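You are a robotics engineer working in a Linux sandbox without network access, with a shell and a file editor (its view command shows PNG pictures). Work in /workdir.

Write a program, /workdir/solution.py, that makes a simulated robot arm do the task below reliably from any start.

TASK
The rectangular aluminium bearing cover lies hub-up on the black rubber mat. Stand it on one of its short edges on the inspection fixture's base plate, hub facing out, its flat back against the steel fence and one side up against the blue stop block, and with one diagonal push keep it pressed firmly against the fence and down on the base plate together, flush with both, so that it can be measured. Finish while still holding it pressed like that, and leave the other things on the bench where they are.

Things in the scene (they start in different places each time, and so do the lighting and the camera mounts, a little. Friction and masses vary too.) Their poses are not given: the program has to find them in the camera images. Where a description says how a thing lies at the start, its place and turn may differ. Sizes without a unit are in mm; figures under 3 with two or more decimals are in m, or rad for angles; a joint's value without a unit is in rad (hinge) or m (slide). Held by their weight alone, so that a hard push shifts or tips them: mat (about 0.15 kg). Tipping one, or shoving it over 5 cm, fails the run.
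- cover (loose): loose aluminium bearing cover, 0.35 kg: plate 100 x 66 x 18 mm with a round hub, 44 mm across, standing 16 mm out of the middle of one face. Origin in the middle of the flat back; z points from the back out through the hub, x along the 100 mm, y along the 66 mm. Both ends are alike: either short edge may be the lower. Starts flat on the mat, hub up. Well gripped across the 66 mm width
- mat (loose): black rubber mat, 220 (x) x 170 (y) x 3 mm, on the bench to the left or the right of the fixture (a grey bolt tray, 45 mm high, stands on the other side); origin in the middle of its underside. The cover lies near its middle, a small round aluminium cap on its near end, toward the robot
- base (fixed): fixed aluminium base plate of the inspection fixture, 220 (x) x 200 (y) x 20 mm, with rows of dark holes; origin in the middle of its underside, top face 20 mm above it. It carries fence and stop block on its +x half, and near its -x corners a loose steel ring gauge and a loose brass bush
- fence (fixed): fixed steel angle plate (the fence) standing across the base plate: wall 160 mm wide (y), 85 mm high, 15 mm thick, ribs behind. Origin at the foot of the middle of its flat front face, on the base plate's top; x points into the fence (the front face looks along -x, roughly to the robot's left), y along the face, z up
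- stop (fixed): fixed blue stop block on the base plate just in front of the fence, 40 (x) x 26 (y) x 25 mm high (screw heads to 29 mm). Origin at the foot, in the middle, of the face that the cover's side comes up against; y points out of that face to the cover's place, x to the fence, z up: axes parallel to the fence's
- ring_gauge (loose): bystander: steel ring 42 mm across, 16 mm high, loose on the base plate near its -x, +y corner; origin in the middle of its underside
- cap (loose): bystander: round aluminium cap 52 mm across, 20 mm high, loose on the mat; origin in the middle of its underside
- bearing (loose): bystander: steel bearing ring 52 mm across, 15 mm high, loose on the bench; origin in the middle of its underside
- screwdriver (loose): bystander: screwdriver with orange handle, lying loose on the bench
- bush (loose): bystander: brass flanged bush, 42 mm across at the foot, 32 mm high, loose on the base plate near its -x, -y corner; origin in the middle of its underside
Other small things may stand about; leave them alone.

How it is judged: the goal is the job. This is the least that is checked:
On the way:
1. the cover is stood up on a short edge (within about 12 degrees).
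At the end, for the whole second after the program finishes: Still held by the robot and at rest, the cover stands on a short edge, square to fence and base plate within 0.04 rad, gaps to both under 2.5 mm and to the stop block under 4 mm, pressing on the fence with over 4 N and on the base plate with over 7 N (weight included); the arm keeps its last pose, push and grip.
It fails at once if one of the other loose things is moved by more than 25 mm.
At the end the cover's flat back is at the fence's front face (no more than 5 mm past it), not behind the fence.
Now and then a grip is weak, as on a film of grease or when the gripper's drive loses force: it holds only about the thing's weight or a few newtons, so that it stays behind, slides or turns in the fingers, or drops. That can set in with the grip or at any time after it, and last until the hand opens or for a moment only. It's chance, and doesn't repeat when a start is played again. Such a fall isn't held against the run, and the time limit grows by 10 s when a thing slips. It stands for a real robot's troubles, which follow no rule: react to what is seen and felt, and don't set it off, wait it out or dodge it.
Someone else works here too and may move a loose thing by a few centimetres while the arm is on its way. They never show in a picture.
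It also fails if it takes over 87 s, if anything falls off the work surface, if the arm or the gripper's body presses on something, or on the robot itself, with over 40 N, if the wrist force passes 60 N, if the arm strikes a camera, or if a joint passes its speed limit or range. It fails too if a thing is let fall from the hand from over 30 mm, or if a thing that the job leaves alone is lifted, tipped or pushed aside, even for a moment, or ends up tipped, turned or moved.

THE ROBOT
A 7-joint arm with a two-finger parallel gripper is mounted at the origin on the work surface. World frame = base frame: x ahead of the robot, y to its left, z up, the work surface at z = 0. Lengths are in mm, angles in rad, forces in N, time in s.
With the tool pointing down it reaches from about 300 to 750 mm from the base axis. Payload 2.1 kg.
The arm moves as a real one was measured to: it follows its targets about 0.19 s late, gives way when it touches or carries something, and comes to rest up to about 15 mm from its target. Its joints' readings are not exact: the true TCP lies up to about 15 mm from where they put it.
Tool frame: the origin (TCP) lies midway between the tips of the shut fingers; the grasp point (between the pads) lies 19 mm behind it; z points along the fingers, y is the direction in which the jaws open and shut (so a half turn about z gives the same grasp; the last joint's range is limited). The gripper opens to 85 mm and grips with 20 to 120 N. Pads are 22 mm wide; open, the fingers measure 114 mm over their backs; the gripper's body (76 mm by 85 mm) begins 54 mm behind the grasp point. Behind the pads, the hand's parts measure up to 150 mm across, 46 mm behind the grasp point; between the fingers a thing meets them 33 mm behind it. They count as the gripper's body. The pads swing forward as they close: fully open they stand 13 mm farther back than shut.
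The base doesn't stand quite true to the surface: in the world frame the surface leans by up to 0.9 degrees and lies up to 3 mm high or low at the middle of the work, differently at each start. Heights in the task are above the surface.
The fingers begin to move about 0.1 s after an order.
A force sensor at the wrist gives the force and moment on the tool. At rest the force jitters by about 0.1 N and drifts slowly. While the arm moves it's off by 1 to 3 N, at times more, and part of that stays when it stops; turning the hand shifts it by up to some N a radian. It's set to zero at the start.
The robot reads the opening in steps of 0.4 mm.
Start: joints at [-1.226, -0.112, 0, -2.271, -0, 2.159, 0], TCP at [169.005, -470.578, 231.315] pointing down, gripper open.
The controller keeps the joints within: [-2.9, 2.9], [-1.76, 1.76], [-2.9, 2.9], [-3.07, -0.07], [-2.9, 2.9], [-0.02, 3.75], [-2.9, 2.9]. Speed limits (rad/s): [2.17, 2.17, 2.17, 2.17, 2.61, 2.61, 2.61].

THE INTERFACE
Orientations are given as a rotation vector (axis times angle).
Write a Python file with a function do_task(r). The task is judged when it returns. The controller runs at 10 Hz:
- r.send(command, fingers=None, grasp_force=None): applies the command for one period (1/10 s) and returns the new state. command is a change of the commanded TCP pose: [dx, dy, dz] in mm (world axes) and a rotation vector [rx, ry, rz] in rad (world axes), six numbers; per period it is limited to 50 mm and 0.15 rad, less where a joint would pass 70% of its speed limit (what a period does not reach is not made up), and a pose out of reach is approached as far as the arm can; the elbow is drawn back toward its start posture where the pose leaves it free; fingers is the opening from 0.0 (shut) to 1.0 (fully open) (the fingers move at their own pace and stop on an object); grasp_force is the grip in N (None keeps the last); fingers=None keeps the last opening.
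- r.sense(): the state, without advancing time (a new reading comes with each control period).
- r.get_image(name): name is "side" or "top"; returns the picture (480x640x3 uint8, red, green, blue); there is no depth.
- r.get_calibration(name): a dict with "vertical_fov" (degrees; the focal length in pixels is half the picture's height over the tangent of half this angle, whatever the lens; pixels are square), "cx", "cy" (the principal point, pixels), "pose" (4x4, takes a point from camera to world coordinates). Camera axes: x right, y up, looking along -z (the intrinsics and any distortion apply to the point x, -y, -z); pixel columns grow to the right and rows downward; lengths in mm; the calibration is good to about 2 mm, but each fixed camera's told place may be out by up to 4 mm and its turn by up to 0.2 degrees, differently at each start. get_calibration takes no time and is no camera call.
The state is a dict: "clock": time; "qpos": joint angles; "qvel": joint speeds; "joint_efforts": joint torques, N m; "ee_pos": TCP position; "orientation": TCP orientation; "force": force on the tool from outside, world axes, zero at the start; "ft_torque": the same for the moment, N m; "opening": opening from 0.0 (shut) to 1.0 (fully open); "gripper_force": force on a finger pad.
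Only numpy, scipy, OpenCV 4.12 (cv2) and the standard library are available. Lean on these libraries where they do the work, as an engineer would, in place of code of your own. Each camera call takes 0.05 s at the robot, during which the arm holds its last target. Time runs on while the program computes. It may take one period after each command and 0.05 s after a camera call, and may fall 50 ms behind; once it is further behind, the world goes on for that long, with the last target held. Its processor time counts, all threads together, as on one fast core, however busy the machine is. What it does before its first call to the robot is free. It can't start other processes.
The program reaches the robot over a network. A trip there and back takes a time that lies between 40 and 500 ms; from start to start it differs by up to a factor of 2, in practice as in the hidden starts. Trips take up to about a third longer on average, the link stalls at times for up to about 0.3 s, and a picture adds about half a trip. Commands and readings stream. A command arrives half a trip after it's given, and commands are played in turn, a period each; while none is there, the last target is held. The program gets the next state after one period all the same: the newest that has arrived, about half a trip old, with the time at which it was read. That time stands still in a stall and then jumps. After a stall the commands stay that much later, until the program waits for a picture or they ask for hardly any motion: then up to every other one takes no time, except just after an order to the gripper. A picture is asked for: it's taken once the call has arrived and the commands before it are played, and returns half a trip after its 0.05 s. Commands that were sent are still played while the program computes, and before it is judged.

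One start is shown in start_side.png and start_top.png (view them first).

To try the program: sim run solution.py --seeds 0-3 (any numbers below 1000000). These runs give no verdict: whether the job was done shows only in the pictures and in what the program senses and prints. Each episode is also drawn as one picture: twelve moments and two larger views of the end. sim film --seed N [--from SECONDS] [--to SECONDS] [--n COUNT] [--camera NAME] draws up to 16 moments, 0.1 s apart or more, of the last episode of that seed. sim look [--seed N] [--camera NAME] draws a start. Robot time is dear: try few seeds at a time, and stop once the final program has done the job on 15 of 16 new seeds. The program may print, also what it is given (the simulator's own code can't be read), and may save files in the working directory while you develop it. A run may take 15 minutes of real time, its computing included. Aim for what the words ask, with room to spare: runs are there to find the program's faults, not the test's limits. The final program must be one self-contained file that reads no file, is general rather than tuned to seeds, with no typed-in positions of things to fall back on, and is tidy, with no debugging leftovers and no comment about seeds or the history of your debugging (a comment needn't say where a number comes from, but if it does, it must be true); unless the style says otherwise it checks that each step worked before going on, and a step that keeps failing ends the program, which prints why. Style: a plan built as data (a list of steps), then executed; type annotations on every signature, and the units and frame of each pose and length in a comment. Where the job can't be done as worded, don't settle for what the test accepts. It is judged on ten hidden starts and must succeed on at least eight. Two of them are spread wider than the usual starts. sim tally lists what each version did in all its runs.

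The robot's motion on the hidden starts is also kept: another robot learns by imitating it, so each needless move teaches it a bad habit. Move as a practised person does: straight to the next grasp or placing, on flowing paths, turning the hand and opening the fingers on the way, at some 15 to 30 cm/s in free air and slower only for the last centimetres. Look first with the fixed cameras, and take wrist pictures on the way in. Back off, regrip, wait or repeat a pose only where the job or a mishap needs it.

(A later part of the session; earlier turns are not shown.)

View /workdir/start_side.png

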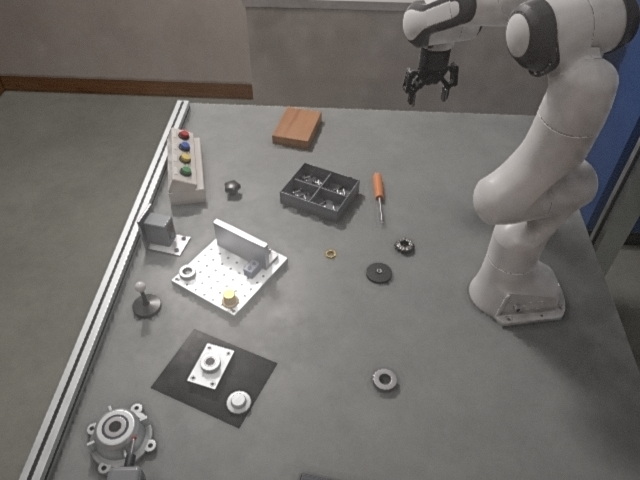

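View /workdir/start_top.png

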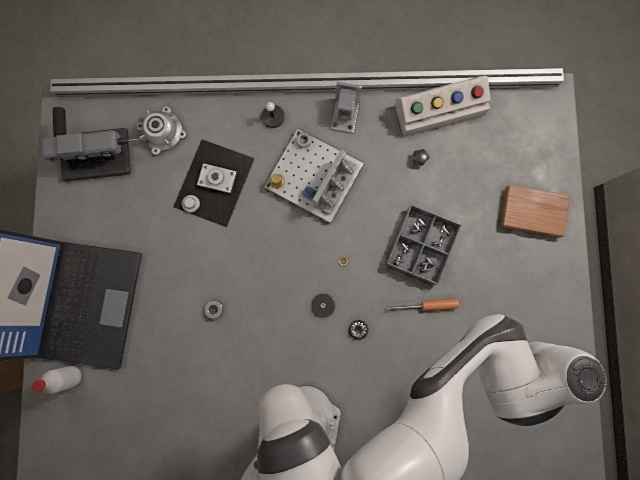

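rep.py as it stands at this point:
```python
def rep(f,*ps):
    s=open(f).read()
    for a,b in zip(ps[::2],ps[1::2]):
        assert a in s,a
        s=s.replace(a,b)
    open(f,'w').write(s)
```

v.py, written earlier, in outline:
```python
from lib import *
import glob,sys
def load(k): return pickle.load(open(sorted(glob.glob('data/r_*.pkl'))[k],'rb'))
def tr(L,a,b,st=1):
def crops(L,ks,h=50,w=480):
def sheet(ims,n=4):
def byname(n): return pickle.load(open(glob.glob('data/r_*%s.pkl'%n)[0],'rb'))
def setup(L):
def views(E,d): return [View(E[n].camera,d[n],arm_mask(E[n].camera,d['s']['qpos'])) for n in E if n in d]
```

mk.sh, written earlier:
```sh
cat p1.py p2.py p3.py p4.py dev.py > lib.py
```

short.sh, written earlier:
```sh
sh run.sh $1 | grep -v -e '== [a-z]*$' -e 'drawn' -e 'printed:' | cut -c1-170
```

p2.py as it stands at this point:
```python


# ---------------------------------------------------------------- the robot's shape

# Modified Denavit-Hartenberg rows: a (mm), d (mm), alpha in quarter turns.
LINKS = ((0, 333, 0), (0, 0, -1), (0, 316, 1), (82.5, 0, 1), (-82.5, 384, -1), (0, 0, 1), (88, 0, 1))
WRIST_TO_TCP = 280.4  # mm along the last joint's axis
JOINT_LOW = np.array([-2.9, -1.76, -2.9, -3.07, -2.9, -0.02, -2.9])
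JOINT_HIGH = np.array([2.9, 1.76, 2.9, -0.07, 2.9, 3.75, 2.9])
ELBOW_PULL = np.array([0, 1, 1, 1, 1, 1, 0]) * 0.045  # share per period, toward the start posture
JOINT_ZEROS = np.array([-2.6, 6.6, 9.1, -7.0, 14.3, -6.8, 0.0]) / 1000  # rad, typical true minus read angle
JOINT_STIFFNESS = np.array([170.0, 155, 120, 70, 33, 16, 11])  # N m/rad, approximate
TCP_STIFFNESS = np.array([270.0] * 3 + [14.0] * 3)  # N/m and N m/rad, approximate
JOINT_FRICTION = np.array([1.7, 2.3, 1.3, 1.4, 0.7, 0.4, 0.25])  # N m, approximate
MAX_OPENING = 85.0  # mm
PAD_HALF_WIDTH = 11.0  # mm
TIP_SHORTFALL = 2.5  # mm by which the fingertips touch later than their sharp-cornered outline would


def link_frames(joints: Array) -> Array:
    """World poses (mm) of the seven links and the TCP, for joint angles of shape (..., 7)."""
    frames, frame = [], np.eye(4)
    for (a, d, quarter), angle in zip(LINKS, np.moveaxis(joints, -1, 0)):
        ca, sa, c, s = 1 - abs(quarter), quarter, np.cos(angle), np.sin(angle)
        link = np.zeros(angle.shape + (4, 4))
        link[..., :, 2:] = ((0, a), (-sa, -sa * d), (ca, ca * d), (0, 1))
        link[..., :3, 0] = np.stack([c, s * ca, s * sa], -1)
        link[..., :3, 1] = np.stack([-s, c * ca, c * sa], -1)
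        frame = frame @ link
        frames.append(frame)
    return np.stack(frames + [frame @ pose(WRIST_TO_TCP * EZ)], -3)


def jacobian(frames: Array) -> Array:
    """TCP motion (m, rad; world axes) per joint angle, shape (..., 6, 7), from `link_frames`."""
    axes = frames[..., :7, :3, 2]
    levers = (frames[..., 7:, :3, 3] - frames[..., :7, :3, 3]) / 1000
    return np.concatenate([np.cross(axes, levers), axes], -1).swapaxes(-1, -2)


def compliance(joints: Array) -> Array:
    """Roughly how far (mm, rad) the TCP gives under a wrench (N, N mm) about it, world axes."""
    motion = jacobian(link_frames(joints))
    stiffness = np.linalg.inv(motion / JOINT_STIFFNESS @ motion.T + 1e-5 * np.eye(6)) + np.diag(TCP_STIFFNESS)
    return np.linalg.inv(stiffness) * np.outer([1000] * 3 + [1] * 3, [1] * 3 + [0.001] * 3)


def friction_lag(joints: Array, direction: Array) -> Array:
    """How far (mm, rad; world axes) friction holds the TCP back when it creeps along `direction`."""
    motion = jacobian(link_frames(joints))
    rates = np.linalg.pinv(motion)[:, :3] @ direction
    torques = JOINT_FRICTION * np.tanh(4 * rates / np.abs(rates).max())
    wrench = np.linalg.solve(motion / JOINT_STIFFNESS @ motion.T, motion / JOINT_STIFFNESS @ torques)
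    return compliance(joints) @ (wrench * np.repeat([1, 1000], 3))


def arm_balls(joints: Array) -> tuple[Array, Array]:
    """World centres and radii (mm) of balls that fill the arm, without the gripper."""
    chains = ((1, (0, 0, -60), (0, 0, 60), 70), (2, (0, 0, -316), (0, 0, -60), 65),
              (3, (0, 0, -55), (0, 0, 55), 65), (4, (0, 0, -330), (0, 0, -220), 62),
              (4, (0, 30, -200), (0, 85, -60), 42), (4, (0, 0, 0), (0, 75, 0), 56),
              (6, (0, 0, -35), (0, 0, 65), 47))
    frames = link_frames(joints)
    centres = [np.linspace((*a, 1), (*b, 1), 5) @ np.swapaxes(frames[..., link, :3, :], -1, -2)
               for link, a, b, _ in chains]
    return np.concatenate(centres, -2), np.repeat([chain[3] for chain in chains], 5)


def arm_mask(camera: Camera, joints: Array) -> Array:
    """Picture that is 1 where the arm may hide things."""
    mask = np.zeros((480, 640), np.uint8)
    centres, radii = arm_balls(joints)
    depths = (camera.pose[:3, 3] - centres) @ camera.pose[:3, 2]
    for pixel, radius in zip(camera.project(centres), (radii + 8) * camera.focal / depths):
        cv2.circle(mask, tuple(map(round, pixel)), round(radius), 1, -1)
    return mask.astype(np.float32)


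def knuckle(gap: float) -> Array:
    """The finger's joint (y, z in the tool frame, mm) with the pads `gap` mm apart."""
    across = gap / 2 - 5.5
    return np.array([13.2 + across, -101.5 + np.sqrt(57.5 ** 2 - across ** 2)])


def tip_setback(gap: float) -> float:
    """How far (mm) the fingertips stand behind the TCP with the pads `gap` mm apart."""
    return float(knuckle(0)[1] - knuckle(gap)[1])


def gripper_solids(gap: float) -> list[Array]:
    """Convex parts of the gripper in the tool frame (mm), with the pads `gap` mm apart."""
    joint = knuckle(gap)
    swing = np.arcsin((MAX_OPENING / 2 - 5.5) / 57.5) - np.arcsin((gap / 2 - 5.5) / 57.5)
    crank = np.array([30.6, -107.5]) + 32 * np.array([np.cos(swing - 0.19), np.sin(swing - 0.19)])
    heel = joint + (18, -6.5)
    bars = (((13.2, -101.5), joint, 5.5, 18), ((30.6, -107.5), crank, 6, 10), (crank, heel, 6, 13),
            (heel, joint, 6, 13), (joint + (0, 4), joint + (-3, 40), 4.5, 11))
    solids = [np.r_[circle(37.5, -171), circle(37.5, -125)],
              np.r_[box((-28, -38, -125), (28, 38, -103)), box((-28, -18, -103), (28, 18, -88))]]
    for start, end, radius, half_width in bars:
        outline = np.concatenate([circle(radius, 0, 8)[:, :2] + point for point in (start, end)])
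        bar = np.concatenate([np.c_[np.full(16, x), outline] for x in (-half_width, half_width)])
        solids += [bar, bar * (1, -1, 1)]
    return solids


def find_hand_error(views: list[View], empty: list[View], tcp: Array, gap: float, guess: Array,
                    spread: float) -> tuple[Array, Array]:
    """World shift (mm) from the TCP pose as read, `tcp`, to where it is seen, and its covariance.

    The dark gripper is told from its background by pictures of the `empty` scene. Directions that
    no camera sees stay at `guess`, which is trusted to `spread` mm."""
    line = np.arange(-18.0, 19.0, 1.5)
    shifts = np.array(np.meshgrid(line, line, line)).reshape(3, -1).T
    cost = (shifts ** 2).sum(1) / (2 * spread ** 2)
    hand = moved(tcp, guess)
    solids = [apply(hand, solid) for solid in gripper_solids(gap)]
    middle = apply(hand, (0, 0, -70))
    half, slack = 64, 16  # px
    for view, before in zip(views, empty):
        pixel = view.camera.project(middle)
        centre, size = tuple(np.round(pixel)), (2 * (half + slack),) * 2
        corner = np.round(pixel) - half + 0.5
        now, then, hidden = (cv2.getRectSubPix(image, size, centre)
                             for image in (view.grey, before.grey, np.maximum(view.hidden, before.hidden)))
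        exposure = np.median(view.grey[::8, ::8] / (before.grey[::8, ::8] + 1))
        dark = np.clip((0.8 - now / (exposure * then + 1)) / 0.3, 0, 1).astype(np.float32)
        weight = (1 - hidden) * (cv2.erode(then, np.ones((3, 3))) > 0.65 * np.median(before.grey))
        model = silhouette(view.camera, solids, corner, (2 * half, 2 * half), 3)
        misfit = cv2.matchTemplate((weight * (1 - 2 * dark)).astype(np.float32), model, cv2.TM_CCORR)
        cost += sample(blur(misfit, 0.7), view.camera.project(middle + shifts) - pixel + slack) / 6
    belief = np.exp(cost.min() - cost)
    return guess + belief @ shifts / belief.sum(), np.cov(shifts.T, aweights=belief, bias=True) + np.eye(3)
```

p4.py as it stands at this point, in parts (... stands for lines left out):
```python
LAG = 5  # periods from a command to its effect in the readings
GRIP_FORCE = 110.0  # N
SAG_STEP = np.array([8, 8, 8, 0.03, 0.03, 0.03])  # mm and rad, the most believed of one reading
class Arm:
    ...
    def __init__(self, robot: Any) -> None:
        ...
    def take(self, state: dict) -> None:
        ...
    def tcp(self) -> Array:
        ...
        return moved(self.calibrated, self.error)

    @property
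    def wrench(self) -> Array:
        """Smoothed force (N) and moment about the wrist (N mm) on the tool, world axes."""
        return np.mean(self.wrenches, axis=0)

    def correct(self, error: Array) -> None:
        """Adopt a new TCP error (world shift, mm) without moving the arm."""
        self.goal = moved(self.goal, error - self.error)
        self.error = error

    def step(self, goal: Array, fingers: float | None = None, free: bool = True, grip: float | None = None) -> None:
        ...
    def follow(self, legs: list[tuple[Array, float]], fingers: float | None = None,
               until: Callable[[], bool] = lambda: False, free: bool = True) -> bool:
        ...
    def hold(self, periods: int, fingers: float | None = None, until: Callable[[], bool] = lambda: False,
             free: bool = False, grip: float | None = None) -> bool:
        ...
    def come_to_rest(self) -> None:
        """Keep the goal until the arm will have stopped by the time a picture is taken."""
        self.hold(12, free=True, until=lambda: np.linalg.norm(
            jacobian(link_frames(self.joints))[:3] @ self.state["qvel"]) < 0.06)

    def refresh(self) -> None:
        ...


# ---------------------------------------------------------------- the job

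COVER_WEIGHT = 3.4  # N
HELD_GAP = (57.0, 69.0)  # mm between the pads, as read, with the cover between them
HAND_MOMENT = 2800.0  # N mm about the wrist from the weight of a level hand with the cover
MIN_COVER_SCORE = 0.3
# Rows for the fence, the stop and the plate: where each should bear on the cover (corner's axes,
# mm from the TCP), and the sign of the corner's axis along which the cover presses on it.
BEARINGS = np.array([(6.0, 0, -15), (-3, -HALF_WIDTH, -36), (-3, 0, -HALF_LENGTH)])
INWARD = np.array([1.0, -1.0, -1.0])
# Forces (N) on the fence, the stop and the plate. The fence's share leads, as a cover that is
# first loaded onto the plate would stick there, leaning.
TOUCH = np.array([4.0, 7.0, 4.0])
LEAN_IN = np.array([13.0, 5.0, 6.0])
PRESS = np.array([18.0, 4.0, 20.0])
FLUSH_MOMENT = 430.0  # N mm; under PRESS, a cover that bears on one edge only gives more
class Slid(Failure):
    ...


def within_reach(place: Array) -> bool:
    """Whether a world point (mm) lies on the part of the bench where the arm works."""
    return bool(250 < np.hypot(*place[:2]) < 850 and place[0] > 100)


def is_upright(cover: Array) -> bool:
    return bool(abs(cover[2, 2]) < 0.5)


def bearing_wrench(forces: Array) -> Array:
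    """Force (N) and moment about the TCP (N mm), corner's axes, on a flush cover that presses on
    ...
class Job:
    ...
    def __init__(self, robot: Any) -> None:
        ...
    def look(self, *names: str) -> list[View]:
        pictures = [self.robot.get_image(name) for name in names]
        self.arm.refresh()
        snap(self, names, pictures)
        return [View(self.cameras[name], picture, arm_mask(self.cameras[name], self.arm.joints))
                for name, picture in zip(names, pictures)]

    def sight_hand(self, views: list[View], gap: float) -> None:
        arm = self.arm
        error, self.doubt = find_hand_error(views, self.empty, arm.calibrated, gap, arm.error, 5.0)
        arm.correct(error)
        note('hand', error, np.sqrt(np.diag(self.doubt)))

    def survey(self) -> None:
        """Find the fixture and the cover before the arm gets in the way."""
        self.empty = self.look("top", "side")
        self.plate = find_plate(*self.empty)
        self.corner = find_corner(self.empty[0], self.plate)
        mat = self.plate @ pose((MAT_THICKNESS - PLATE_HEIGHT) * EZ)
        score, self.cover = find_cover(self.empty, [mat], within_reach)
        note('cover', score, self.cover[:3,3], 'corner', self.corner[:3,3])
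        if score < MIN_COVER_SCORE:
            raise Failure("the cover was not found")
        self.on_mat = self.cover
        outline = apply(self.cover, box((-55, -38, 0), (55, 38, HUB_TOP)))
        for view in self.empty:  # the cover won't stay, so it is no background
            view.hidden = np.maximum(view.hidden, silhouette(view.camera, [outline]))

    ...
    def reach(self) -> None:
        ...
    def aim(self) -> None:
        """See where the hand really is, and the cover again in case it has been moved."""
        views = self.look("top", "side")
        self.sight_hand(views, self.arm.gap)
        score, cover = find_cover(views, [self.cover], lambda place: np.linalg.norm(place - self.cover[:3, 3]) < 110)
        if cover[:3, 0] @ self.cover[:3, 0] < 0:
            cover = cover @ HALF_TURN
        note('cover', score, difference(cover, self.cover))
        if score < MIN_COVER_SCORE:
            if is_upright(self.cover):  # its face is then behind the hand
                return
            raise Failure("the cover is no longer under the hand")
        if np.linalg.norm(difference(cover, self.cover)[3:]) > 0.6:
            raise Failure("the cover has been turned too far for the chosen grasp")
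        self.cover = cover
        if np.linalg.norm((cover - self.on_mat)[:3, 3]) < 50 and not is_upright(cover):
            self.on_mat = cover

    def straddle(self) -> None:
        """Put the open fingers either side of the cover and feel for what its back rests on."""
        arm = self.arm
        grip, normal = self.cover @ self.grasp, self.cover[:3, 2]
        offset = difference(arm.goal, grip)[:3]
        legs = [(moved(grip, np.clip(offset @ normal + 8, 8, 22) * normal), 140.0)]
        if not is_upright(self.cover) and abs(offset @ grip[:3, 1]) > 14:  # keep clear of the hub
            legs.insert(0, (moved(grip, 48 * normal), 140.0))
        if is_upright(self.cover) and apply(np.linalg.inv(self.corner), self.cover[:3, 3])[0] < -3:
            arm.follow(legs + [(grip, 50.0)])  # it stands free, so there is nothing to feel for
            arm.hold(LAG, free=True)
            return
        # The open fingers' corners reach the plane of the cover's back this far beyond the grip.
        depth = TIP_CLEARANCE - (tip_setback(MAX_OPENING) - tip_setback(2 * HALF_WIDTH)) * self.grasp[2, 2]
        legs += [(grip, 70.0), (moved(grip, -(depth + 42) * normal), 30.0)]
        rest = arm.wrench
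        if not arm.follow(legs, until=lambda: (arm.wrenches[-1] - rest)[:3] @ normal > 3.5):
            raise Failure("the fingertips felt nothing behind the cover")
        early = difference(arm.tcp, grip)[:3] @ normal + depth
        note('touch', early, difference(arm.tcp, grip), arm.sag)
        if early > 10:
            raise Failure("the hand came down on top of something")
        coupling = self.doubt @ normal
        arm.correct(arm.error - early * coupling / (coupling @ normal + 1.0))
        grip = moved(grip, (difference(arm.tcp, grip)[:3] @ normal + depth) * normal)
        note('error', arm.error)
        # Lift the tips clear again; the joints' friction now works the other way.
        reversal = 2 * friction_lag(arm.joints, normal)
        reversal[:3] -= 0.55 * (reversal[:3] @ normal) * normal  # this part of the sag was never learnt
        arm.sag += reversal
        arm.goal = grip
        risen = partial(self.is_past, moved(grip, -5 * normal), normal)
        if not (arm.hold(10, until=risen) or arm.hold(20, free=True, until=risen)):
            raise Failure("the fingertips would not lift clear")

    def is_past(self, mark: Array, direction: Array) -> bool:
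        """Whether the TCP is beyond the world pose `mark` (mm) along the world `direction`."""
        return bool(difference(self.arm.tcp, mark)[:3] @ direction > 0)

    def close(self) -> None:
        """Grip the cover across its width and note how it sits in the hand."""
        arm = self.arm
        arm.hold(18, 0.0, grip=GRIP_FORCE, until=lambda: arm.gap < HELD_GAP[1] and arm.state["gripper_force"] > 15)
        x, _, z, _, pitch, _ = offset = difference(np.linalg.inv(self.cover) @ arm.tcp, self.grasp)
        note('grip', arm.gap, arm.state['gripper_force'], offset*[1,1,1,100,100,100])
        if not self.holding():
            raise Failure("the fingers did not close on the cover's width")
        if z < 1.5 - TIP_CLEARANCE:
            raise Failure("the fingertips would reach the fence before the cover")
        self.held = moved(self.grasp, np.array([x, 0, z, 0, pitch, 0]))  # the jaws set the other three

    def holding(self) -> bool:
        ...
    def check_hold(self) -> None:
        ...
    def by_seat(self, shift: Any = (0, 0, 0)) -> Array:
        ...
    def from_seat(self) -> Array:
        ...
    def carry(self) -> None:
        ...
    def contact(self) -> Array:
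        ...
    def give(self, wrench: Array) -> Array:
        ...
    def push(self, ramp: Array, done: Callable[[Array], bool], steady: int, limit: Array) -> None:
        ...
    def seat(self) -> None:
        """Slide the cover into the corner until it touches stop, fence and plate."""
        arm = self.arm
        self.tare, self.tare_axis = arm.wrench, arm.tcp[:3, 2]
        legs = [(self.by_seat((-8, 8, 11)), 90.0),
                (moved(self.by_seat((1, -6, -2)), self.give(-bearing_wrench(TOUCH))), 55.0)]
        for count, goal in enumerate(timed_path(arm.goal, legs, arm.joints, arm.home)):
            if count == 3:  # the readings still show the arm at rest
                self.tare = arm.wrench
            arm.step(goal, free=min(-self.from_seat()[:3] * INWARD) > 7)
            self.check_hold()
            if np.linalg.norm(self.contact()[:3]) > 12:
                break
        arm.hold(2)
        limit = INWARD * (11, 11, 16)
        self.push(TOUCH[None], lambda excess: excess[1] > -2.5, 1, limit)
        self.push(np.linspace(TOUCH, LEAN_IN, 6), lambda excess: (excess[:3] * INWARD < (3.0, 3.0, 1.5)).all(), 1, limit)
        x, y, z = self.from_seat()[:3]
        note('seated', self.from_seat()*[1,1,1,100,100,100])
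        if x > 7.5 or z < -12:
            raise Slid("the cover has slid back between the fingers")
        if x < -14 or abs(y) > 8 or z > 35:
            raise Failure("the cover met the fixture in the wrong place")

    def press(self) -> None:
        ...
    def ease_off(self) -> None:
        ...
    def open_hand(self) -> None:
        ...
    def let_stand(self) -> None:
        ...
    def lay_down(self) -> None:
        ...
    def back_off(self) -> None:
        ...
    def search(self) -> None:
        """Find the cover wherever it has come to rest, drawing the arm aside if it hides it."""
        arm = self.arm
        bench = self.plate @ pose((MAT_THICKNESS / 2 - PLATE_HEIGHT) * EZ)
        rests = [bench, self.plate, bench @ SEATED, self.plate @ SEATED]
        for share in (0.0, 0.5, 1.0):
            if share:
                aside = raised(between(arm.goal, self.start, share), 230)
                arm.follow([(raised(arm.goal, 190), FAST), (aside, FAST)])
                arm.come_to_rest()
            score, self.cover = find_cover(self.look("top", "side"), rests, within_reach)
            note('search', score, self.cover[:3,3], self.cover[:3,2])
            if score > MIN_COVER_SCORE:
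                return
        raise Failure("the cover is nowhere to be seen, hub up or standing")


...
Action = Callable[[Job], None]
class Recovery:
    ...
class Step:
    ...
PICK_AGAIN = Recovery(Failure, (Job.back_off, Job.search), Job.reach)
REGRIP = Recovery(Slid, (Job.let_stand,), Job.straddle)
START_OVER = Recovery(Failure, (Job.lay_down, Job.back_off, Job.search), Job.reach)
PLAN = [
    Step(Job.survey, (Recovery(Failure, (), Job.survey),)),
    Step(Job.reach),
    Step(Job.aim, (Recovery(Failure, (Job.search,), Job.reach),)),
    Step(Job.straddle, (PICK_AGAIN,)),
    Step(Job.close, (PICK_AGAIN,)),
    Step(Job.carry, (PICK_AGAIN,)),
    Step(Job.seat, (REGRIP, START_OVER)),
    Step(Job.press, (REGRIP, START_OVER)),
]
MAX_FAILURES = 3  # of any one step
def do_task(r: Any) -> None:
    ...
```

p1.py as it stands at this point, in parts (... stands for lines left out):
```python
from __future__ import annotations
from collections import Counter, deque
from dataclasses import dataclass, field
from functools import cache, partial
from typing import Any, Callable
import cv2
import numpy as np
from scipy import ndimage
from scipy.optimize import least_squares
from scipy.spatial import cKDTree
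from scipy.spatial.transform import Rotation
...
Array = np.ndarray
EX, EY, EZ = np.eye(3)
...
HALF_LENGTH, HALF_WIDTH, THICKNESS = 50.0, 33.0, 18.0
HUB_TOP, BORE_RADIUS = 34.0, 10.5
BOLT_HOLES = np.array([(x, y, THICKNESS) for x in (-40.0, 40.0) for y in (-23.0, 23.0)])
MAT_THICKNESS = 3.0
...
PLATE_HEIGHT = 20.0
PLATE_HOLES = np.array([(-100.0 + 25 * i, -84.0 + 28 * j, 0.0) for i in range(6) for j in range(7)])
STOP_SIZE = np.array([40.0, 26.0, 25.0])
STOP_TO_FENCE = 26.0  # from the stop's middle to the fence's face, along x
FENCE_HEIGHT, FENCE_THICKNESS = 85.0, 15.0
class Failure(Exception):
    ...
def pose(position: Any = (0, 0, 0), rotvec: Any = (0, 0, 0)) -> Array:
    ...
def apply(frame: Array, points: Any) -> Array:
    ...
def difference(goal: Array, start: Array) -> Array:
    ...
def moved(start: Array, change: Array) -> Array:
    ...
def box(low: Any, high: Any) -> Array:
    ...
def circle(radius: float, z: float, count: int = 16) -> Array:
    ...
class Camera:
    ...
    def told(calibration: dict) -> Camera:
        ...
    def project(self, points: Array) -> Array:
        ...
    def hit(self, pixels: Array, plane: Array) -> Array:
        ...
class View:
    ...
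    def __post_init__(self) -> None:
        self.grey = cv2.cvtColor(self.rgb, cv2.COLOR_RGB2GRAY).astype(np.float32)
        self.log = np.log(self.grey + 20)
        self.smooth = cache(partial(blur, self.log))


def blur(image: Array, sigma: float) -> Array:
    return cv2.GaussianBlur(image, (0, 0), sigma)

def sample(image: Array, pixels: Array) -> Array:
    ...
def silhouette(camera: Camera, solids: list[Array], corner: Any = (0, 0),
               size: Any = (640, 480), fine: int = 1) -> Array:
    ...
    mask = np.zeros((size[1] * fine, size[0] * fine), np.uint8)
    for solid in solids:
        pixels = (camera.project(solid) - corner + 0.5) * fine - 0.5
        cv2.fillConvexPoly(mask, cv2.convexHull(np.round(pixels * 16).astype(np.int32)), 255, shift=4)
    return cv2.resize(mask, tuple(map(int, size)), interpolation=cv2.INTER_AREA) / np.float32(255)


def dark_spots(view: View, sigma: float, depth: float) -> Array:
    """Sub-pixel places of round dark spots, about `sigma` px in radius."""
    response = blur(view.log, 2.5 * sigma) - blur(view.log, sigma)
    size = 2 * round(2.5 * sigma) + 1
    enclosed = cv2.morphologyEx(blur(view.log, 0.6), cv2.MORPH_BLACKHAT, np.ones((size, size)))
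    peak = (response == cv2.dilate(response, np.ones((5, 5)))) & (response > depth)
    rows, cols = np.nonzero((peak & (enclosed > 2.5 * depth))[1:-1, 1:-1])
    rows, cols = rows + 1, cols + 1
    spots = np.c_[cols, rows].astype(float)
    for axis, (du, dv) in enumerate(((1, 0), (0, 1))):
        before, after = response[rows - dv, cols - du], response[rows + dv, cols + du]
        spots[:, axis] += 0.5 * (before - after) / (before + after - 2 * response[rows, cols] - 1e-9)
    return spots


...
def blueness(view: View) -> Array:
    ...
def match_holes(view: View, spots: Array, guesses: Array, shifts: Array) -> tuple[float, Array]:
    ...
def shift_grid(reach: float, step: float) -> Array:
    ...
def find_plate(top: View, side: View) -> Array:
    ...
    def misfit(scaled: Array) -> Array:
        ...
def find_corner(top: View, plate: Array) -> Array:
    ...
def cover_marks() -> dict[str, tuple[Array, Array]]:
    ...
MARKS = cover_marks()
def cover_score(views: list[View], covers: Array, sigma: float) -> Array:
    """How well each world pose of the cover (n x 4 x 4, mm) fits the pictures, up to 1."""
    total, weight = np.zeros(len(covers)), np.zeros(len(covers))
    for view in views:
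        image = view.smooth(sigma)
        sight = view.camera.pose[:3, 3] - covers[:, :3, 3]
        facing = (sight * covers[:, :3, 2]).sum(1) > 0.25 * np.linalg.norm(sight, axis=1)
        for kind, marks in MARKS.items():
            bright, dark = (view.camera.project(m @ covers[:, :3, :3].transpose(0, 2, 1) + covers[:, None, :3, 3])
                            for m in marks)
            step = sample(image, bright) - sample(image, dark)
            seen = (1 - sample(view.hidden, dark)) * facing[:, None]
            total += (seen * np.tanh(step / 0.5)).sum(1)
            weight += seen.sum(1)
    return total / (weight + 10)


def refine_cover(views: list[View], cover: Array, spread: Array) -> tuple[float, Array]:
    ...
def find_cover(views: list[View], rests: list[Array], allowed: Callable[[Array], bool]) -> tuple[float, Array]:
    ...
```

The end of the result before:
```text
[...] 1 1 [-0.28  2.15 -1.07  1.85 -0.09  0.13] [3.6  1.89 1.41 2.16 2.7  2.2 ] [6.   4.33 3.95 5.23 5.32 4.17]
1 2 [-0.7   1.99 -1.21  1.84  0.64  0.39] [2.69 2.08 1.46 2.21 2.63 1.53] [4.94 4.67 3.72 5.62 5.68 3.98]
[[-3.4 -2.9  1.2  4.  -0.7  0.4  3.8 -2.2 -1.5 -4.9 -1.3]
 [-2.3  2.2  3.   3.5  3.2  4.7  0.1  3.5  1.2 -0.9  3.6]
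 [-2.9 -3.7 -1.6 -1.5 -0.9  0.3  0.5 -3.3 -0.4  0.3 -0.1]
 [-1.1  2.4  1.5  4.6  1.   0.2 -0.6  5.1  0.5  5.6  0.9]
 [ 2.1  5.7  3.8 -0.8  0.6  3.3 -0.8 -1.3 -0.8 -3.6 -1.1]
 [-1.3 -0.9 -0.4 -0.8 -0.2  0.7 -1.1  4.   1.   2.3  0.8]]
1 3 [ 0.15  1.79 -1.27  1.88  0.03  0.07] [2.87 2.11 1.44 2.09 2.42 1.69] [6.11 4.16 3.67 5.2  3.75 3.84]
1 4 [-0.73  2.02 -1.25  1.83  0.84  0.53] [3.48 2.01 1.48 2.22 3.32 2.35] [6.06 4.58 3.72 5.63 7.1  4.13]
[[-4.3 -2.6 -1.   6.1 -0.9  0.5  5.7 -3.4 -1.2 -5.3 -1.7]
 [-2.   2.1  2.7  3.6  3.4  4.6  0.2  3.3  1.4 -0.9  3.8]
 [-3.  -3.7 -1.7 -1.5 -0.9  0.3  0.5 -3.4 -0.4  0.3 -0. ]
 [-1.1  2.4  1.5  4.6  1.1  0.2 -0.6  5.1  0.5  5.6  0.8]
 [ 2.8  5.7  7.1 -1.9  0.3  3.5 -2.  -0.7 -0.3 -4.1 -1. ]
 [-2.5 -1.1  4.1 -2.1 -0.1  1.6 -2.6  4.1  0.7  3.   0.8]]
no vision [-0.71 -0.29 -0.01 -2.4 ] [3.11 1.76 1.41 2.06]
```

```bash
cd /workdir; python3 - <<'E'
from rep import rep
rep('p2.py','''    The dark gripper is told from its background by pictures of the `empty` scene. Directions that
    no camera sees stay at `guess`, which is trusted to `spread` mm."""''','''    The dark gripper's outline is matched wherever pictures of the `empty` scene show a light
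    background. Directions that no camera sees stay at `guess`, which is trusted to `spread` mm."""''',
'(view.grey, before.grey, np.maximum','(view.log, before.grey, np.maximum',
'''        exposure = np.median(view.grey[::8, ::8] / (before.grey[::8, ::8] + 1))
        dark = np.clip((0.8 - now / (exposure * then + 1)) / 0.3, 0, 1).astype(np.float32)
''','''        edges = np.tanh((blur(now, 0.5) - blur(now, 1.5)) / 0.12)  # blind to soft shadows
''',
'(weight * (1 - 2 * dark)).astype(np.float32), model,','(weight * edges).astype(np.float32), model - blur(model, 1.5),','+ slack) / 6','+ slack) / 2')
rep('p4.py','''    def sight_hand(self, views: list[View], gap: float) -> None:
        arm = self.arm
        error, self.doubt = find_hand_error(views, self.empty, arm.calibrated, gap, arm.error, 5.0)
''','''    def sight_hand(self, views: list[View], gap: float) -> None:
        """Correct the arm's TCP by the pictures; the pads are `gap` mm apart."""
        arm = self.arm
        error, self.doubt = find_hand_error(views, self.empty, arm.calibrated, gap, arm.error / 2, 4.5)
''',
'''    def survey(self)''','''    def mask_hand(self, views: list[View]) -> list[View]:
        """The same views, with the gripper marked as hiding what lies behind it."""
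        for view in views:
            view.hide([apply(self.arm.tcp, solid) for solid in gripper_solids(self.arm.gap)])
        return views

    def survey(self)''',
'''            view.hidden = np.maximum(view.hidden, silhouette(view.camera, [outline]))''','            view.hide([outline])',
'find_cover(views, [self.cover], lambda place: np.linalg.norm(place - self.cover[:3, 3]) < 110)','''find_cover(self.mask_hand(views), [self.cover],
                                  lambda place: np.linalg.norm(place - self.cover[:3, 3]) < 110)''',
'''            score, self.cover = find_cover(self.look("top", "side"), rests, within_reach)
''','''            views = self.mask_hand(self.look("top", "side"))
            changes = [change_map(view, before) for view, before in zip(views, self.empty)]
            score, self.cover = find_cover(views, rests, partial(is_new_place, views, changes))
''','            if score > MIN_COVER_SCORE:\n','            if score > (MIN_COVER_SCORE if share else 0.35):\n',
'MIN_COVER_SCORE = 0.3','MIN_COVER_SCORE = 0.2',
'''def is_upright''','''def is_new_place(views: list[View], changes: list[Array], place: Array) -> bool:
    """Whether a world point (mm) is within reach and every view's change map allows a new thing there."""
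    return within_reach(place) and all(sample(change, view.camera.project(place[None]))[0] > 0.08
                                       for view, change in zip(views, changes))


def is_upright''',
'''        reversal = 2 * friction_lag(arm.joints, normal)
        reversal[:3] -= 0.55 * (reversal[:3] @ normal) * normal  # this part of the sag was never learnt
        arm.sag += reversal
        arm.goal = grip
        risen = partial(self.is_past, moved(grip, -5 * normal), normal)
        if not (arm.hold(10, until=risen) or arm.hold(20, free=True, until=risen)):
            raise Failure("the fingertips would not lift clear")

    def is_past(self, mark: Array, direction: Array) -> bool:
        """Whether the TCP is beyond the world pose `mark` (mm) along the world `direction`."""
        return bool(difference(self.arm.tcp, mark)[:3] @ direction > 0)
''','''        self.lift_tips(grip, normal)

    def lift_tips(self, grip: Array, normal: Array) -> None:
        """Draw the fingertips back along the world `normal` to the world pose `grip` (mm)."""
        arm = self.arm
        reversal = 2 * friction_lag(arm.joints, normal)  # the joints' friction now works the other way
        reversal[:3] -= 0.6 * (reversal[:3] @ normal) * normal  # this part of the sag was never learnt
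        arm.sag += reversal
        arm.goal = grip
        for _ in range(3):
            arm.hold(LAG + 1)
            arm.hold(6, until=lambda: arm.velocity @ normal < 14)
            short = difference(grip, arm.tcp)[:3] @ normal - 0.06 * arm.velocity @ normal
            note('short', short, arm.velocity @ normal)
            arm.sag[:3] += max(short, 0) * normal
            if short < 6:  # the rest is made up while the fingers close
                return
        raise Failure("the fingertips would not lift clear")
''',"        # Lift the tips clear again; the joints' friction now works the other way.\n","",
'''    def correct(self''','''    @property
    def velocity(self) -> Array:
        """The TCP's velocity, mm/s along world axes."""
        return 1000 * jacobian(link_frames(self.joints))[:3] @ self.state["qvel"]

    def correct(self''',
'''until=lambda: np.linalg.norm(
            jacobian(link_frames(self.joints))[:3] @ self.state["qvel"]) < 0.06)''','until=lambda: np.linalg.norm(self.velocity) < 60)',
'x > 7.5','x > 8.5','INWARD * (11, 11, 16)','INWARD * (12, 11, 16)','(6.0, 0, -15)','(5.0, 0, -9)',
'z < 1.5 - TIP_CLEARANCE','z < 1.2 - TIP_CLEARANCE')
rep('p1.py','''        self.smooth = cache(partial(blur, self.log))
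''','''        self.smooth = cache(partial(blur, self.log))

    def hide(self, solids: list[Array]) -> None:
        """Mark what lies behind convex solids, given by their world points (mm), as unseen."""
        self.hidden = np.maximum(self.hidden, silhouette(self.camera, solids))
''','def dark_spots','''def change_map(view: View, before: View) -> Array:
    """How much a view differs locally from an earlier one; 1 where either is hidden."""
    change = view.smooth(0.9) - before.smooth(0.9)
    change = blur(np.abs(change - np.median(change[::8, ::8])), 4)
    return np.maximum(change, np.maximum(view.hidden, before.hidden))


def dark_spots''')
E
sh mk.sh; python3 - <<'E'
from v import *
for n,ks in(('142816011',(3,4,5)),('197104924326',(2,)),('874495524239',(3,))):
  L=byname(n);E,P=setup(L)
  for v in E.values(): v.hidden=arm_mask(v.camera,L['pics'][0]['s']['qpos']);v.hide([apply(L['pics'][1]['job']['cover'],box((-55,-38,0),(55,38,34)))])
  b=P@pose((0,0,-18.5))
  for k in ks:
    d=L['pics'][k];V=views(E,d);t=time.process_time()
    for v in V:v.hide([apply(link_frames(d['s']['qpos']+JOINT_ZEROS)[-1],s) for s in gripper_solids(85)])
    ch=[change_map(v,e) for v,e in zip(V,E.values())]
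    s,c=find_cover(V,[b,P,b@SEATED,P@SEATED],partial(is_new_place,V,ch));t=time.process_time()-t
    s2,c2=find_cover(V,[b,P,b@SEATED,P@SEATED],lambda p:is_new_place(V,ch,p) and np.linalg.norm(p-c[:3,3])>90)
    print(s,apply(np.linalg.inv(d['job']['corner']),c[:3,3]),c[:3,2],'next',s2,c2[:3,3],t)
E
```

```text
0.21065946480565925 [276.77 -77.21  31.5 ] [0.15 0.99 0.  ] next 0.2114317416746947 [407.08 148.25  70.65] 0.20625713499999998
0.2916475157988699 [-4.15 34.04 50.  ] [ 0.42  0.91 -0.  ] next 0.08752620180970744 [  96.84 -817.51    2.12] 0.12462104500000004
0.2891691295724166 [-4.25 34.01 50.  ] [ 0.42  0.91 -0.  ] next 0.0 [449.59  87.55   1.69] 0.10868750299999985
0.6959279123004438 [159.41 205.79 -18.5 ] [-0.01  0.    1.  ] next 0.2663488639028449 [ 597.55 -194.85   71.98] 0.1883387569999999
0.6635411423696599 [345.63 -37.47 -18.5 ] [-0.01  0.    1.  ] next 0.20341060390139976 [ 389.02 -696.18   52.06] 0.16504623400000007
```

```bash
cd /workdir; python3 - <<'E'
from rep import rep
rep('p1.py','return total / (weight + 10)','return total / (np.maximum(weight, 50) + 10)  # a few marks alone prove little')
rep('p4.py','''        if is_upright(self.cover) and apply(np.linalg.inv(self.corner), self.cover[:3, 3])[0] < -3:
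            arm.follow(legs + [(grip, 50.0)])  # it stands free, so there is nothing to feel for
            arm.hold(LAG, free=True)
            return
        # The open fingers' corners reach the plane of the cover's back this far beyond the grip.
        depth = TIP_CLEARANCE - (tip_setback(MAX_OPENING) - tip_setback(2 * HALF_WIDTH)) * self.grasp[2, 2]
''','''        # The open fingers' corners touch the bench or the fence this far beyond the grip.
        depth = TIP_CLEARANCE - (tip_setback(MAX_OPENING) - tip_setback(2 * HALF_WIDTH)) * self.grasp[2, 2]
        if is_upright(self.cover):
            behind = -apply(np.linalg.inv(self.corner), self.cover[:3, 3])[0]
            if not -5 < behind < 12:  # it stands free, so there is nothing to feel for
                arm.follow(legs + [(grip, 50.0)])
                arm.hold(LAG, free=True)
                return
            depth += max(behind, 0)
''')
E
sh short.sh 12-19
```

```text
seed 12: ran (20.87 s, 0.38 s of it while the program computed)
  peaks (forces smoothed over 0.04 s; joint_speed as a share of its limit): {'wrist_N': 25.84, 'joint_speed': 0.44}
    The cover is held pressed into the corner.
    data/r_1799215343001115635
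1.4 cover 0.64 [ 615.4  -228.34    5.23] corner [506.86   6.91  20.63]
1.4 plan 40.00 [6.87 6.98 7.03] [0.65 0.74] 0.32 [-0.77  0.96  0.26 -1.35  0.41  1.91  0.85] [ 0.36  0.7  -0.1  -1.66 -0.54  1.68  2.58]
5.7 hand [ 2.65 -0.44 -3.45] [1.25 2.22 2.08]
5.8 cover 0.72 [ 0.2  -0.14  0.   -0.    0.    0.01]
7.7 touch -0.65 [  0.    -0.28 -10.11   0.     0.01  -0.01] [ 7.56  2.95  1.51  0.02 -0.03 -0.01]
7.7 error [ 2.54 -0.09 -2.92]
8.6 short 3.79 3.91
9.3 grip 63.06 127.81 [-0.24  1.7  -2.23  0.81  0.38 -0.16]
13.6 hand [-1.26  2.84 -2.57] [1.69 1.39 4.5 ]
16.3    9 [ -7.    5.9   3.7 268.  301.4 128.8] [-0.92 -1.36 -3.87 -1.04 -1.72  0.48]
16.6 seated [-0.62 -1.43 -3.98 -0.86 -1.71  0.32]
17.5    9 [-13.7   3.7  10.8 347.  435.  309.1] [-0.42 -1.69 -4.31 -0.35 -1.8   0.4 ]
18.3 pressed [-17.9   2.7  21.5 426.3 590.1 -70.4] [-0.2  -1.89 -4.66 -0.04 -1.98  0.67]
19.1 held [-17.9   3.   21.9 233.6 632.6 -87.1] [-0.22 -1.95 -4.67  0.12 -1.95  0.65]
seed 13: ran (22.08 s, 0.36 s of it while the program computed)
  peaks (forces smoothed over 0.04 s; joint_speed as a share of its limit): {'wrist_N': 26.53, 'joint_speed': 0.49}
    The cover is held pressed into the corner.
    data/r_1799215344641873413
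1.1 cover 0.64 [ 636.4  -135.72    1.33] corner [410.65  65.12  20.42]
1.1 plan 28.00 [10.63 10.83 14.27] [0.79 0.65] 0.18 [-0.43  1.04  0.18 -1.12  0.1   1.72  0.54] [ 0.54  0.68 -0.08 -1.8  -0.53  1.53  2.72]
5.3 hand [-0.09  1.33 -1.54] [1.29 2.73 2.75]
5.4 cover 0.54 [-0.29  0.52  0.   -0.   -0.    0.  ]
7.3 touch -0.69 [ -1.27   0.12 -10.9    0.     0.01  -0.01] [ 2.55  2.5   1.17  0.01 -0.01  0.  ]
7.3 error [-0.2   1.75 -0.93]
8.2 short 0.30 5.45
8.9 grip 62.67 126.24 [-0.15 -0.05  0.98  0.36  0.42 -0.76]
13.4 hand [-1.06 -0.6  -0.88] [1.61 2.15 4.48]
16.0    9 [ -6.1   7.1   3.7 336.2 239.1 144.2] [ 1.91  0.22 -1.57 -0.23 -2.45  0.35]
16.3 seated [ 2.51  0.23 -1.61  0.02 -2.47  0.16]
17.2    9 [-13.9   4.4  11.1 -30.  591.1 267.1] [ 2.79  0.29 -1.81  0.01 -2.4   0.41]
18.2    19 [ -18.4    3.1   22.5   87.9  717.4 -168.4] [ 2.89  0.27 -2.09 -0.08 -2.38  0.79]
19.2    29 [-17.3   2.7  21.7 252.2 583.8 142.2] [ 2.83  0.26 -2.13 -0.13 -1.82  0.71]
19.6 pressed [-17.1   2.8  20.9 261.7 481.2 193.6] [ 2.8   0.26 -2.15 -0.13 -1.5   0.69]
20.4 held [-17.2   3.   20.7 243.8 440.8 175.5] [ 2.81  0.27 -2.13 -0.13 -1.38  0.69]
seed 14: ran (21.2 s, 0.38 s of it while the program computed)
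  peaks (forces smoothed over 0.04 s; joint_speed as a share of its limit): {'wrist_N': 25.27, 'joint_speed': 0.45}
    The cover is held pressed into the corner.
    data/r_1799215343632404304
1.0 cover 0.79 [512.08 191.83   2.47] corner [479.03 -95.84  20.14]
1.1 plan 34.00 [7.82 7.82 8.1 ] [0.85 0.66] 0.35 [-0.04  0.77  0.31 -1.66  0.11  1.91  0.53] [ 0.36  0.51 -0.18 -2.07 -0.91  1.96  2.55]
6.1 hand [-0.47  0.99 -0.89] [1.62 2.94 3.74]
6.1 cover 0.75 [-0.06 -0.05 -0.   -0.   -0.    0.  ]
8.0 touch -1.39 [  0.45  -0.75 -11.26   0.     0.    -0.  ] [ 1.38  4.52  0.8   0.02 -0.01  0.  ]
8.0 error [-0.66  1.81  0.4 ]
8.8 short 1.94 9.93
9.4 grip 62.67 126.69 [ 0.98  1.57 -1.1   0.49 -0.03 -1.64]
13.4 hand [-2.24  0.69 -0.38] [1.51 1.42 4.41]
16.1    9 [ -7.1   6.9   3.3 317.4 111.4 176.5] [ 0.79 -0.46  0.53 -0.52 -0.61 -0.32]
16.9 seated [ 1.15 -0.47 -0.27 -0.38 -0.6   0.1 ]
17.7    9 [-13.9   4.4   9.  265.9 114.5 292. ] [ 1.39 -0.61 -0.48 -0.24 -0.7   0.51]
18.6 pressed [ -18.1    3.8   19.9  399.4  222.8 -134. ] [ 1.48 -0.82 -0.82 -0.04 -0.8   0.91]
19.5 held [ -18.4    3.7   20.2  362.2  278.1 -318.2] [ 1.54 -0.95 -0.89  0.26 -0.87  0.96]
seed 15: ran (21.22 s, 0.37 s of it while the program computed)
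  peaks (forces smoothed over 0.04 s; joint_speed as a share of its limit): {'wrist_N': 23.84, 'joint_speed': 0.41}
    The cover is held pressed into the corner.
    data/r_1799215346561843249
0.9 cover 0.73 [587.9  238.35   3.01] corner [534.91 -91.03  18.44]
1.0 plan 28.00 [8.64 8.71 8.77] [1.19 0.74] 0.74 [-0.19  0.63  0.52 -2.12  0.56  2.91 -1.56] [ 0.37  0.94 -0.3  -1.4  -0.54  1.55 -0.71]
6.3 hand [-1.28 -0.83  0.39] [1.4  3.   3.83]
6.4 cover 0.69 [ 0.12 -1.01 -0.01 -0.    0.   -0.  ]
8.2 touch 2.96 [-1.03 -0.1  -7.26  0.    0.   -0.  ] [ 8.31  4.33 -0.33  0.01 -0.02 -0.  ]
8.2 error [-0.78 -2.42 -2.39]
9.1 short 4.29 6.84
9.9 grip 63.06 127.24 [-0.14  3.55  0.39  0.78  0.57 -1.02]
13.6 hand [-3.86  1.03 -2.48] [1.94 1.58 4.47]
16.2    9 [ -7.7   5.2   5.7 343.  430.  155.8] [ 3.96 -0.47 -3.17 -0.77 -2.91 -0.73]
16.4 seated [ 4.18 -0.47 -3.23 -0.76 -2.96 -0.72]
17.3    9 [-13.7   3.2  12.8 434.5 681.9 315.2] [ 4.5  -0.68 -3.67 -0.53 -2.63 -0.42]
18.3    19 [-16.8   2.9  19.5 484.1 548.1 406.2] [ 4.61 -1.11 -4.19  0.2  -1.79  0.02]
18.8 pressed [-17.4   3.4  19.8 237.3 441.2 119.4] [ 4.59 -1.11 -4.24  0.37 -1.36  0.22]
19.6 held [-17.6   3.6  19.8 186.5 426.3  21.7] [ 4.56 -1.14 -4.27  0.36 -1.35  0.23]
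seed 16: ran (19.58 s, 0.33 s of it while the program computed)
  peaks (forces smoothed over 0.04 s; joint_speed as a share of its limit): {'wrist_N': 24.89, 'joint_speed': 0.44}
    The cover is held pressed into the corner.
    data/r_1799215366310722222
1.1 cover 0.72 [ 664.58 -185.91    5.41] corner [450.93   7.94  21.24]
1.2 plan 45.00 [6.74 7.08 7.15] [0.71 0.63] 0.27 [-0.8   0.82  0.37 -1.71  0.8   2.39  1.01] [ 0.29  0.48  0.   -1.99 -0.6   1.85  2.63]
5.2 hand [ 0.14 -3.2   1.75] [1.33 3.65 3.22]
5.3 cover 0.71 [-0.12  0.07 -0.    0.   -0.   -0.  ]
7.0 touch 3.13 [-3.91 -0.58 -5.97  0.    0.    0.  ] [10.05 -1.27  3.99  0.01 -0.03 -0.01]
7.0 error [ 0.71 -5.53 -1.09]
7.8 short 0.66 8.87
8.5 grip 62.67 124.62 [-0.    2.86  1.18  0.59  0.62  0.18]
12.4 hand [-1.74 -4.64 -1.1 ] [1.66 1.8  4.51]
15.1    9 [  -7.     4.1    6.5  -92.2  383.8 -147.7] [ 2.04 -1.53 -1.27 -0.36 -2.58  0.99]
15.4 seated [ 2.6  -1.63 -1.22 -0.14 -2.71  0.85]
16.3    9 [ -14.1    4.3   11.2 -119.8  417.1   52. ] [ 2.78 -1.6  -1.48 -0.64 -2.29  0.9 ]
17.1 pressed [ -18.3    3.9   20.4  -38.   389.6 -235.5] [ 2.83 -1.66 -1.67 -0.75 -2.13  0.97]
17.9 held [ -18.3    4.    20.1   -4.1  358.2 -235.5] [ 2.87 -1.68 -1.66 -0.75 -2.04  0.97]
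seed 17: ran (23.39 s, 0.39 s of it while the program computed)
  peaks (forces smoothed over 0.04 s; joint_speed as a share of its limit): {'wrist_N': 25.68, 'joint_speed': 0.44}
    The cover is held pressed into the corner.
    data/r_1799215370907031794
1.2 cover 0.80 [400.91 347.89   6.12] corner [484.29 -21.95  20.78]
1.2 plan 45.00 [7.73 7.74 8.01] [1.29 0.62] 0.38 [-0.02  0.68  0.47 -1.99  0.5   2.17  0.74] [ 0.37  0.54 -0.15 -1.92 -0.57  1.89  2.52]
7.5 hand [-1.09 -0.16 -3.19] [1.35 2.08 3.45]
7.5 cover 0.79 [-0.19 -0.12 -0.    0.    0.   -0.  ]
9.4 touch -0.50 [-2.23 -2.72 -9.61  0.    0.    0.  ] [ 3.11  6.21  0.55  0.02 -0.01 -0.  ]
9.4 error [-1.07  0.02 -2.72]
10.3 short 3.08 4.56
11.0 grip 63.06 124.77 [ 0.98  1.56 -1.71  1.31  0.18 -1.02]
15.2 hand [-2.5   2.64 -1.8 ] [1.7  1.68 4.66]
17.8    9 [ -6.8   5.6   4.6 377.3 359.  211.8] [-1.6  -1.48 -0.94 -0.43 -1.72 -0.41]
18.1 seated [-1.2  -1.43 -0.92 -0.37 -1.8  -0.39]
19.0    9 [-13.5   2.1  12.9 483.8 652.1 450.3] [-0.91 -1.62 -1.22 -0.21 -1.96 -0.16]
19.9    19 [-16.8   1.9  21.2 644.7 494.9 518.2] [-0.51 -1.91 -1.58  0.23 -1.33  0.73]
20.9    29 [ -17.9    3.8   20.9   83.3  369.5 -245.1] [-0.53 -2.08 -1.7   0.74 -0.81  1.27]
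20.9 pressed [ -17.9    3.8   20.9   83.3  369.5 -245.1] [-0.53 -2.08 -1.7   0.74 -0.81  1.27]
21.8 held [ -18.2    4.    20.7  -74.5  350.7 -381.2] [-0.54 -2.07 -1.67  0.79 -0.8   1.31]
seed 18: ran (26.19 s, 0.42 s of it while the program computed)
  peaks (forces smoothed over 0.04 s; joint_speed as a share of its limit): {'wrist_N': 24.98, 'joint_speed': 0.45}
    The cover is held pressed into the corner.
    data/r_1799215374237972350
1.4 cover 0.82 [512.95 355.71   4.26] corner [532.56  53.8   20.17]
1.5 plan 34.00 [ 9.71  9.76 10.31] [1.56 0.81] 0.38 [-0.06  0.63  0.61 -2.15  0.9   2.92  1.2 ] [ 0.52  0.94 -0.25 -1.31 -0.4   1.46  2.52]
8.0 hand [ 1.13  4.68 -3.61] [1.24 2.48 3.75]
8.1 cover 0.78 [-0.26 -0.25 -0.   -0.    0.   -0.  ]
9.9 touch -0.43 [  0.66  -0.91 -10.31   0.     0.     0.  ] [ 7.45  6.4  -1.47  0.01 -0.02 -0.01]
9.9 error [ 1.08  4.89 -3.2 ]
10.8 short 5.23 7.45
11.5 grip 63.06 127.15 [-0.56  2.13 -1.04  0.87  0.   -0.35]
15.6 hand [-3.29  2.67 -2.73] [1.87 1.69 4.32]
18.3    9 [ -5.7   5.9   7.9 400.1 401.4  20.3] [ 2.36 -1.95  3.14 -0.51 -4.26 -0.18]
18.7 seated [ 3.09 -1.81  3.23 -0.51 -4.37 -0.26]
19.6    9 [-13.4   2.7   9.7 294.2 802.  283.6] [ 3.76 -1.78  3.06 -0.42 -4.09 -0.23]
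20.6    19 [ -17.2    1.8   20.7  460.3 1007.9  348.5] [ 4.52 -2.13  2.44 -0.06 -3.    0.08]
21.6    29 [ -18.1    2.8   20.4  -72.9  579.9 -316.3] [ 4.45 -2.09  2.27  0.19 -1.43  0.74]
22.6    39 [ -18.5    4.2   19.5 -342.3  386.  -667.4] [ 4.4  -2.14  2.22  0.24 -0.99  0.85]
23.6    49 [-19.    5.5  19.5 -11.4 303.5 -28. ] [ 4.46 -2.29  2.18  0.13 -0.72  0.54]
23.7 pressed [-19.    5.3  19.6  33.5 306.2  79.3] [ 4.42 -2.28  2.18  0.12 -0.69  0.53]
24.4 held [-19.    4.7  19.7  96.7 277.5 245.1] [ 4.44 -2.27  2.17  0.12 -0.67  0.5 ]
seed 19: ran (23.37 s, 0.33 s of it while the program computed)
  peaks (forces smoothed over 0.04 s; joint_speed as a share of its limit): {'wrist_N': 25.66, 'joint_speed': 0.45}
    The cover is held pressed into the corner.
    data/r_1799215374206197623
1.3 cover 0.80 [404.58 335.15   4.08] corner [523.79 -75.96  19.17]
1.3 plan 45.00 [10.62 10.75 11.9 ] [1.65 0.62] 0.24 [ 0.27  0.41  0.21 -2.39  1.63  2.53 -2.66] [ 0.34  0.68 -0.28 -1.71 -0.45  1.85 -0.7 ]
7.2 hand [ 4.51 -0.77 -2.16] [1.01 2.67 3.8 ]
7.2 cover 0.80 [-0.02  0.03  0.    0.    0.    0.  ]
9.3 touch -1.19 [  0.39   1.28 -10.26   0.02   0.     0.  ] [ 4.31  6.27 -0.58 -0.   -0.02 -0.  ]
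9.3 error [ 4.51 -0.14 -1.04]
10.2 short 2.40 10.03
10.9 grip 65.03 37.85 [-1.88  1.29 -2.62  0.31  0.24  0.06]
15.3 hand [ 2.65  2.6  -0.46] [2.1  1.96 4.5 ]
18.0    9 [ -6.5   4.8   7.3 355.9 388.  176.3] [-1.98 -2.07 -0.   -0.87 -1.89 -0.89]
18.3 seated [-1.65 -2.05 -0.   -0.86 -1.99 -0.83]
19.2    9 [-13.1   3.6  10.1 411.3 524.2 347.8] [-1.36 -2.1  -0.02 -0.85 -2.04 -0.76]
20.2    19 [-18.9   2.5  20.5 176.9 471.2 418.3] [-0.83 -2.29 -0.4  -0.57 -1.53  0.46]
20.8 pressed [ -18.7    4.    20.8 -133.   397.1  -54.6] [-0.9  -2.3  -0.4  -0.48 -1.37  0.78]
21.6 held [ -18.6    4.4   20.8 -201.7  384.8 -181.6] [-0.92 -2.29 -0.4  -0.47 -1.35  0.8 ]
8 run
```

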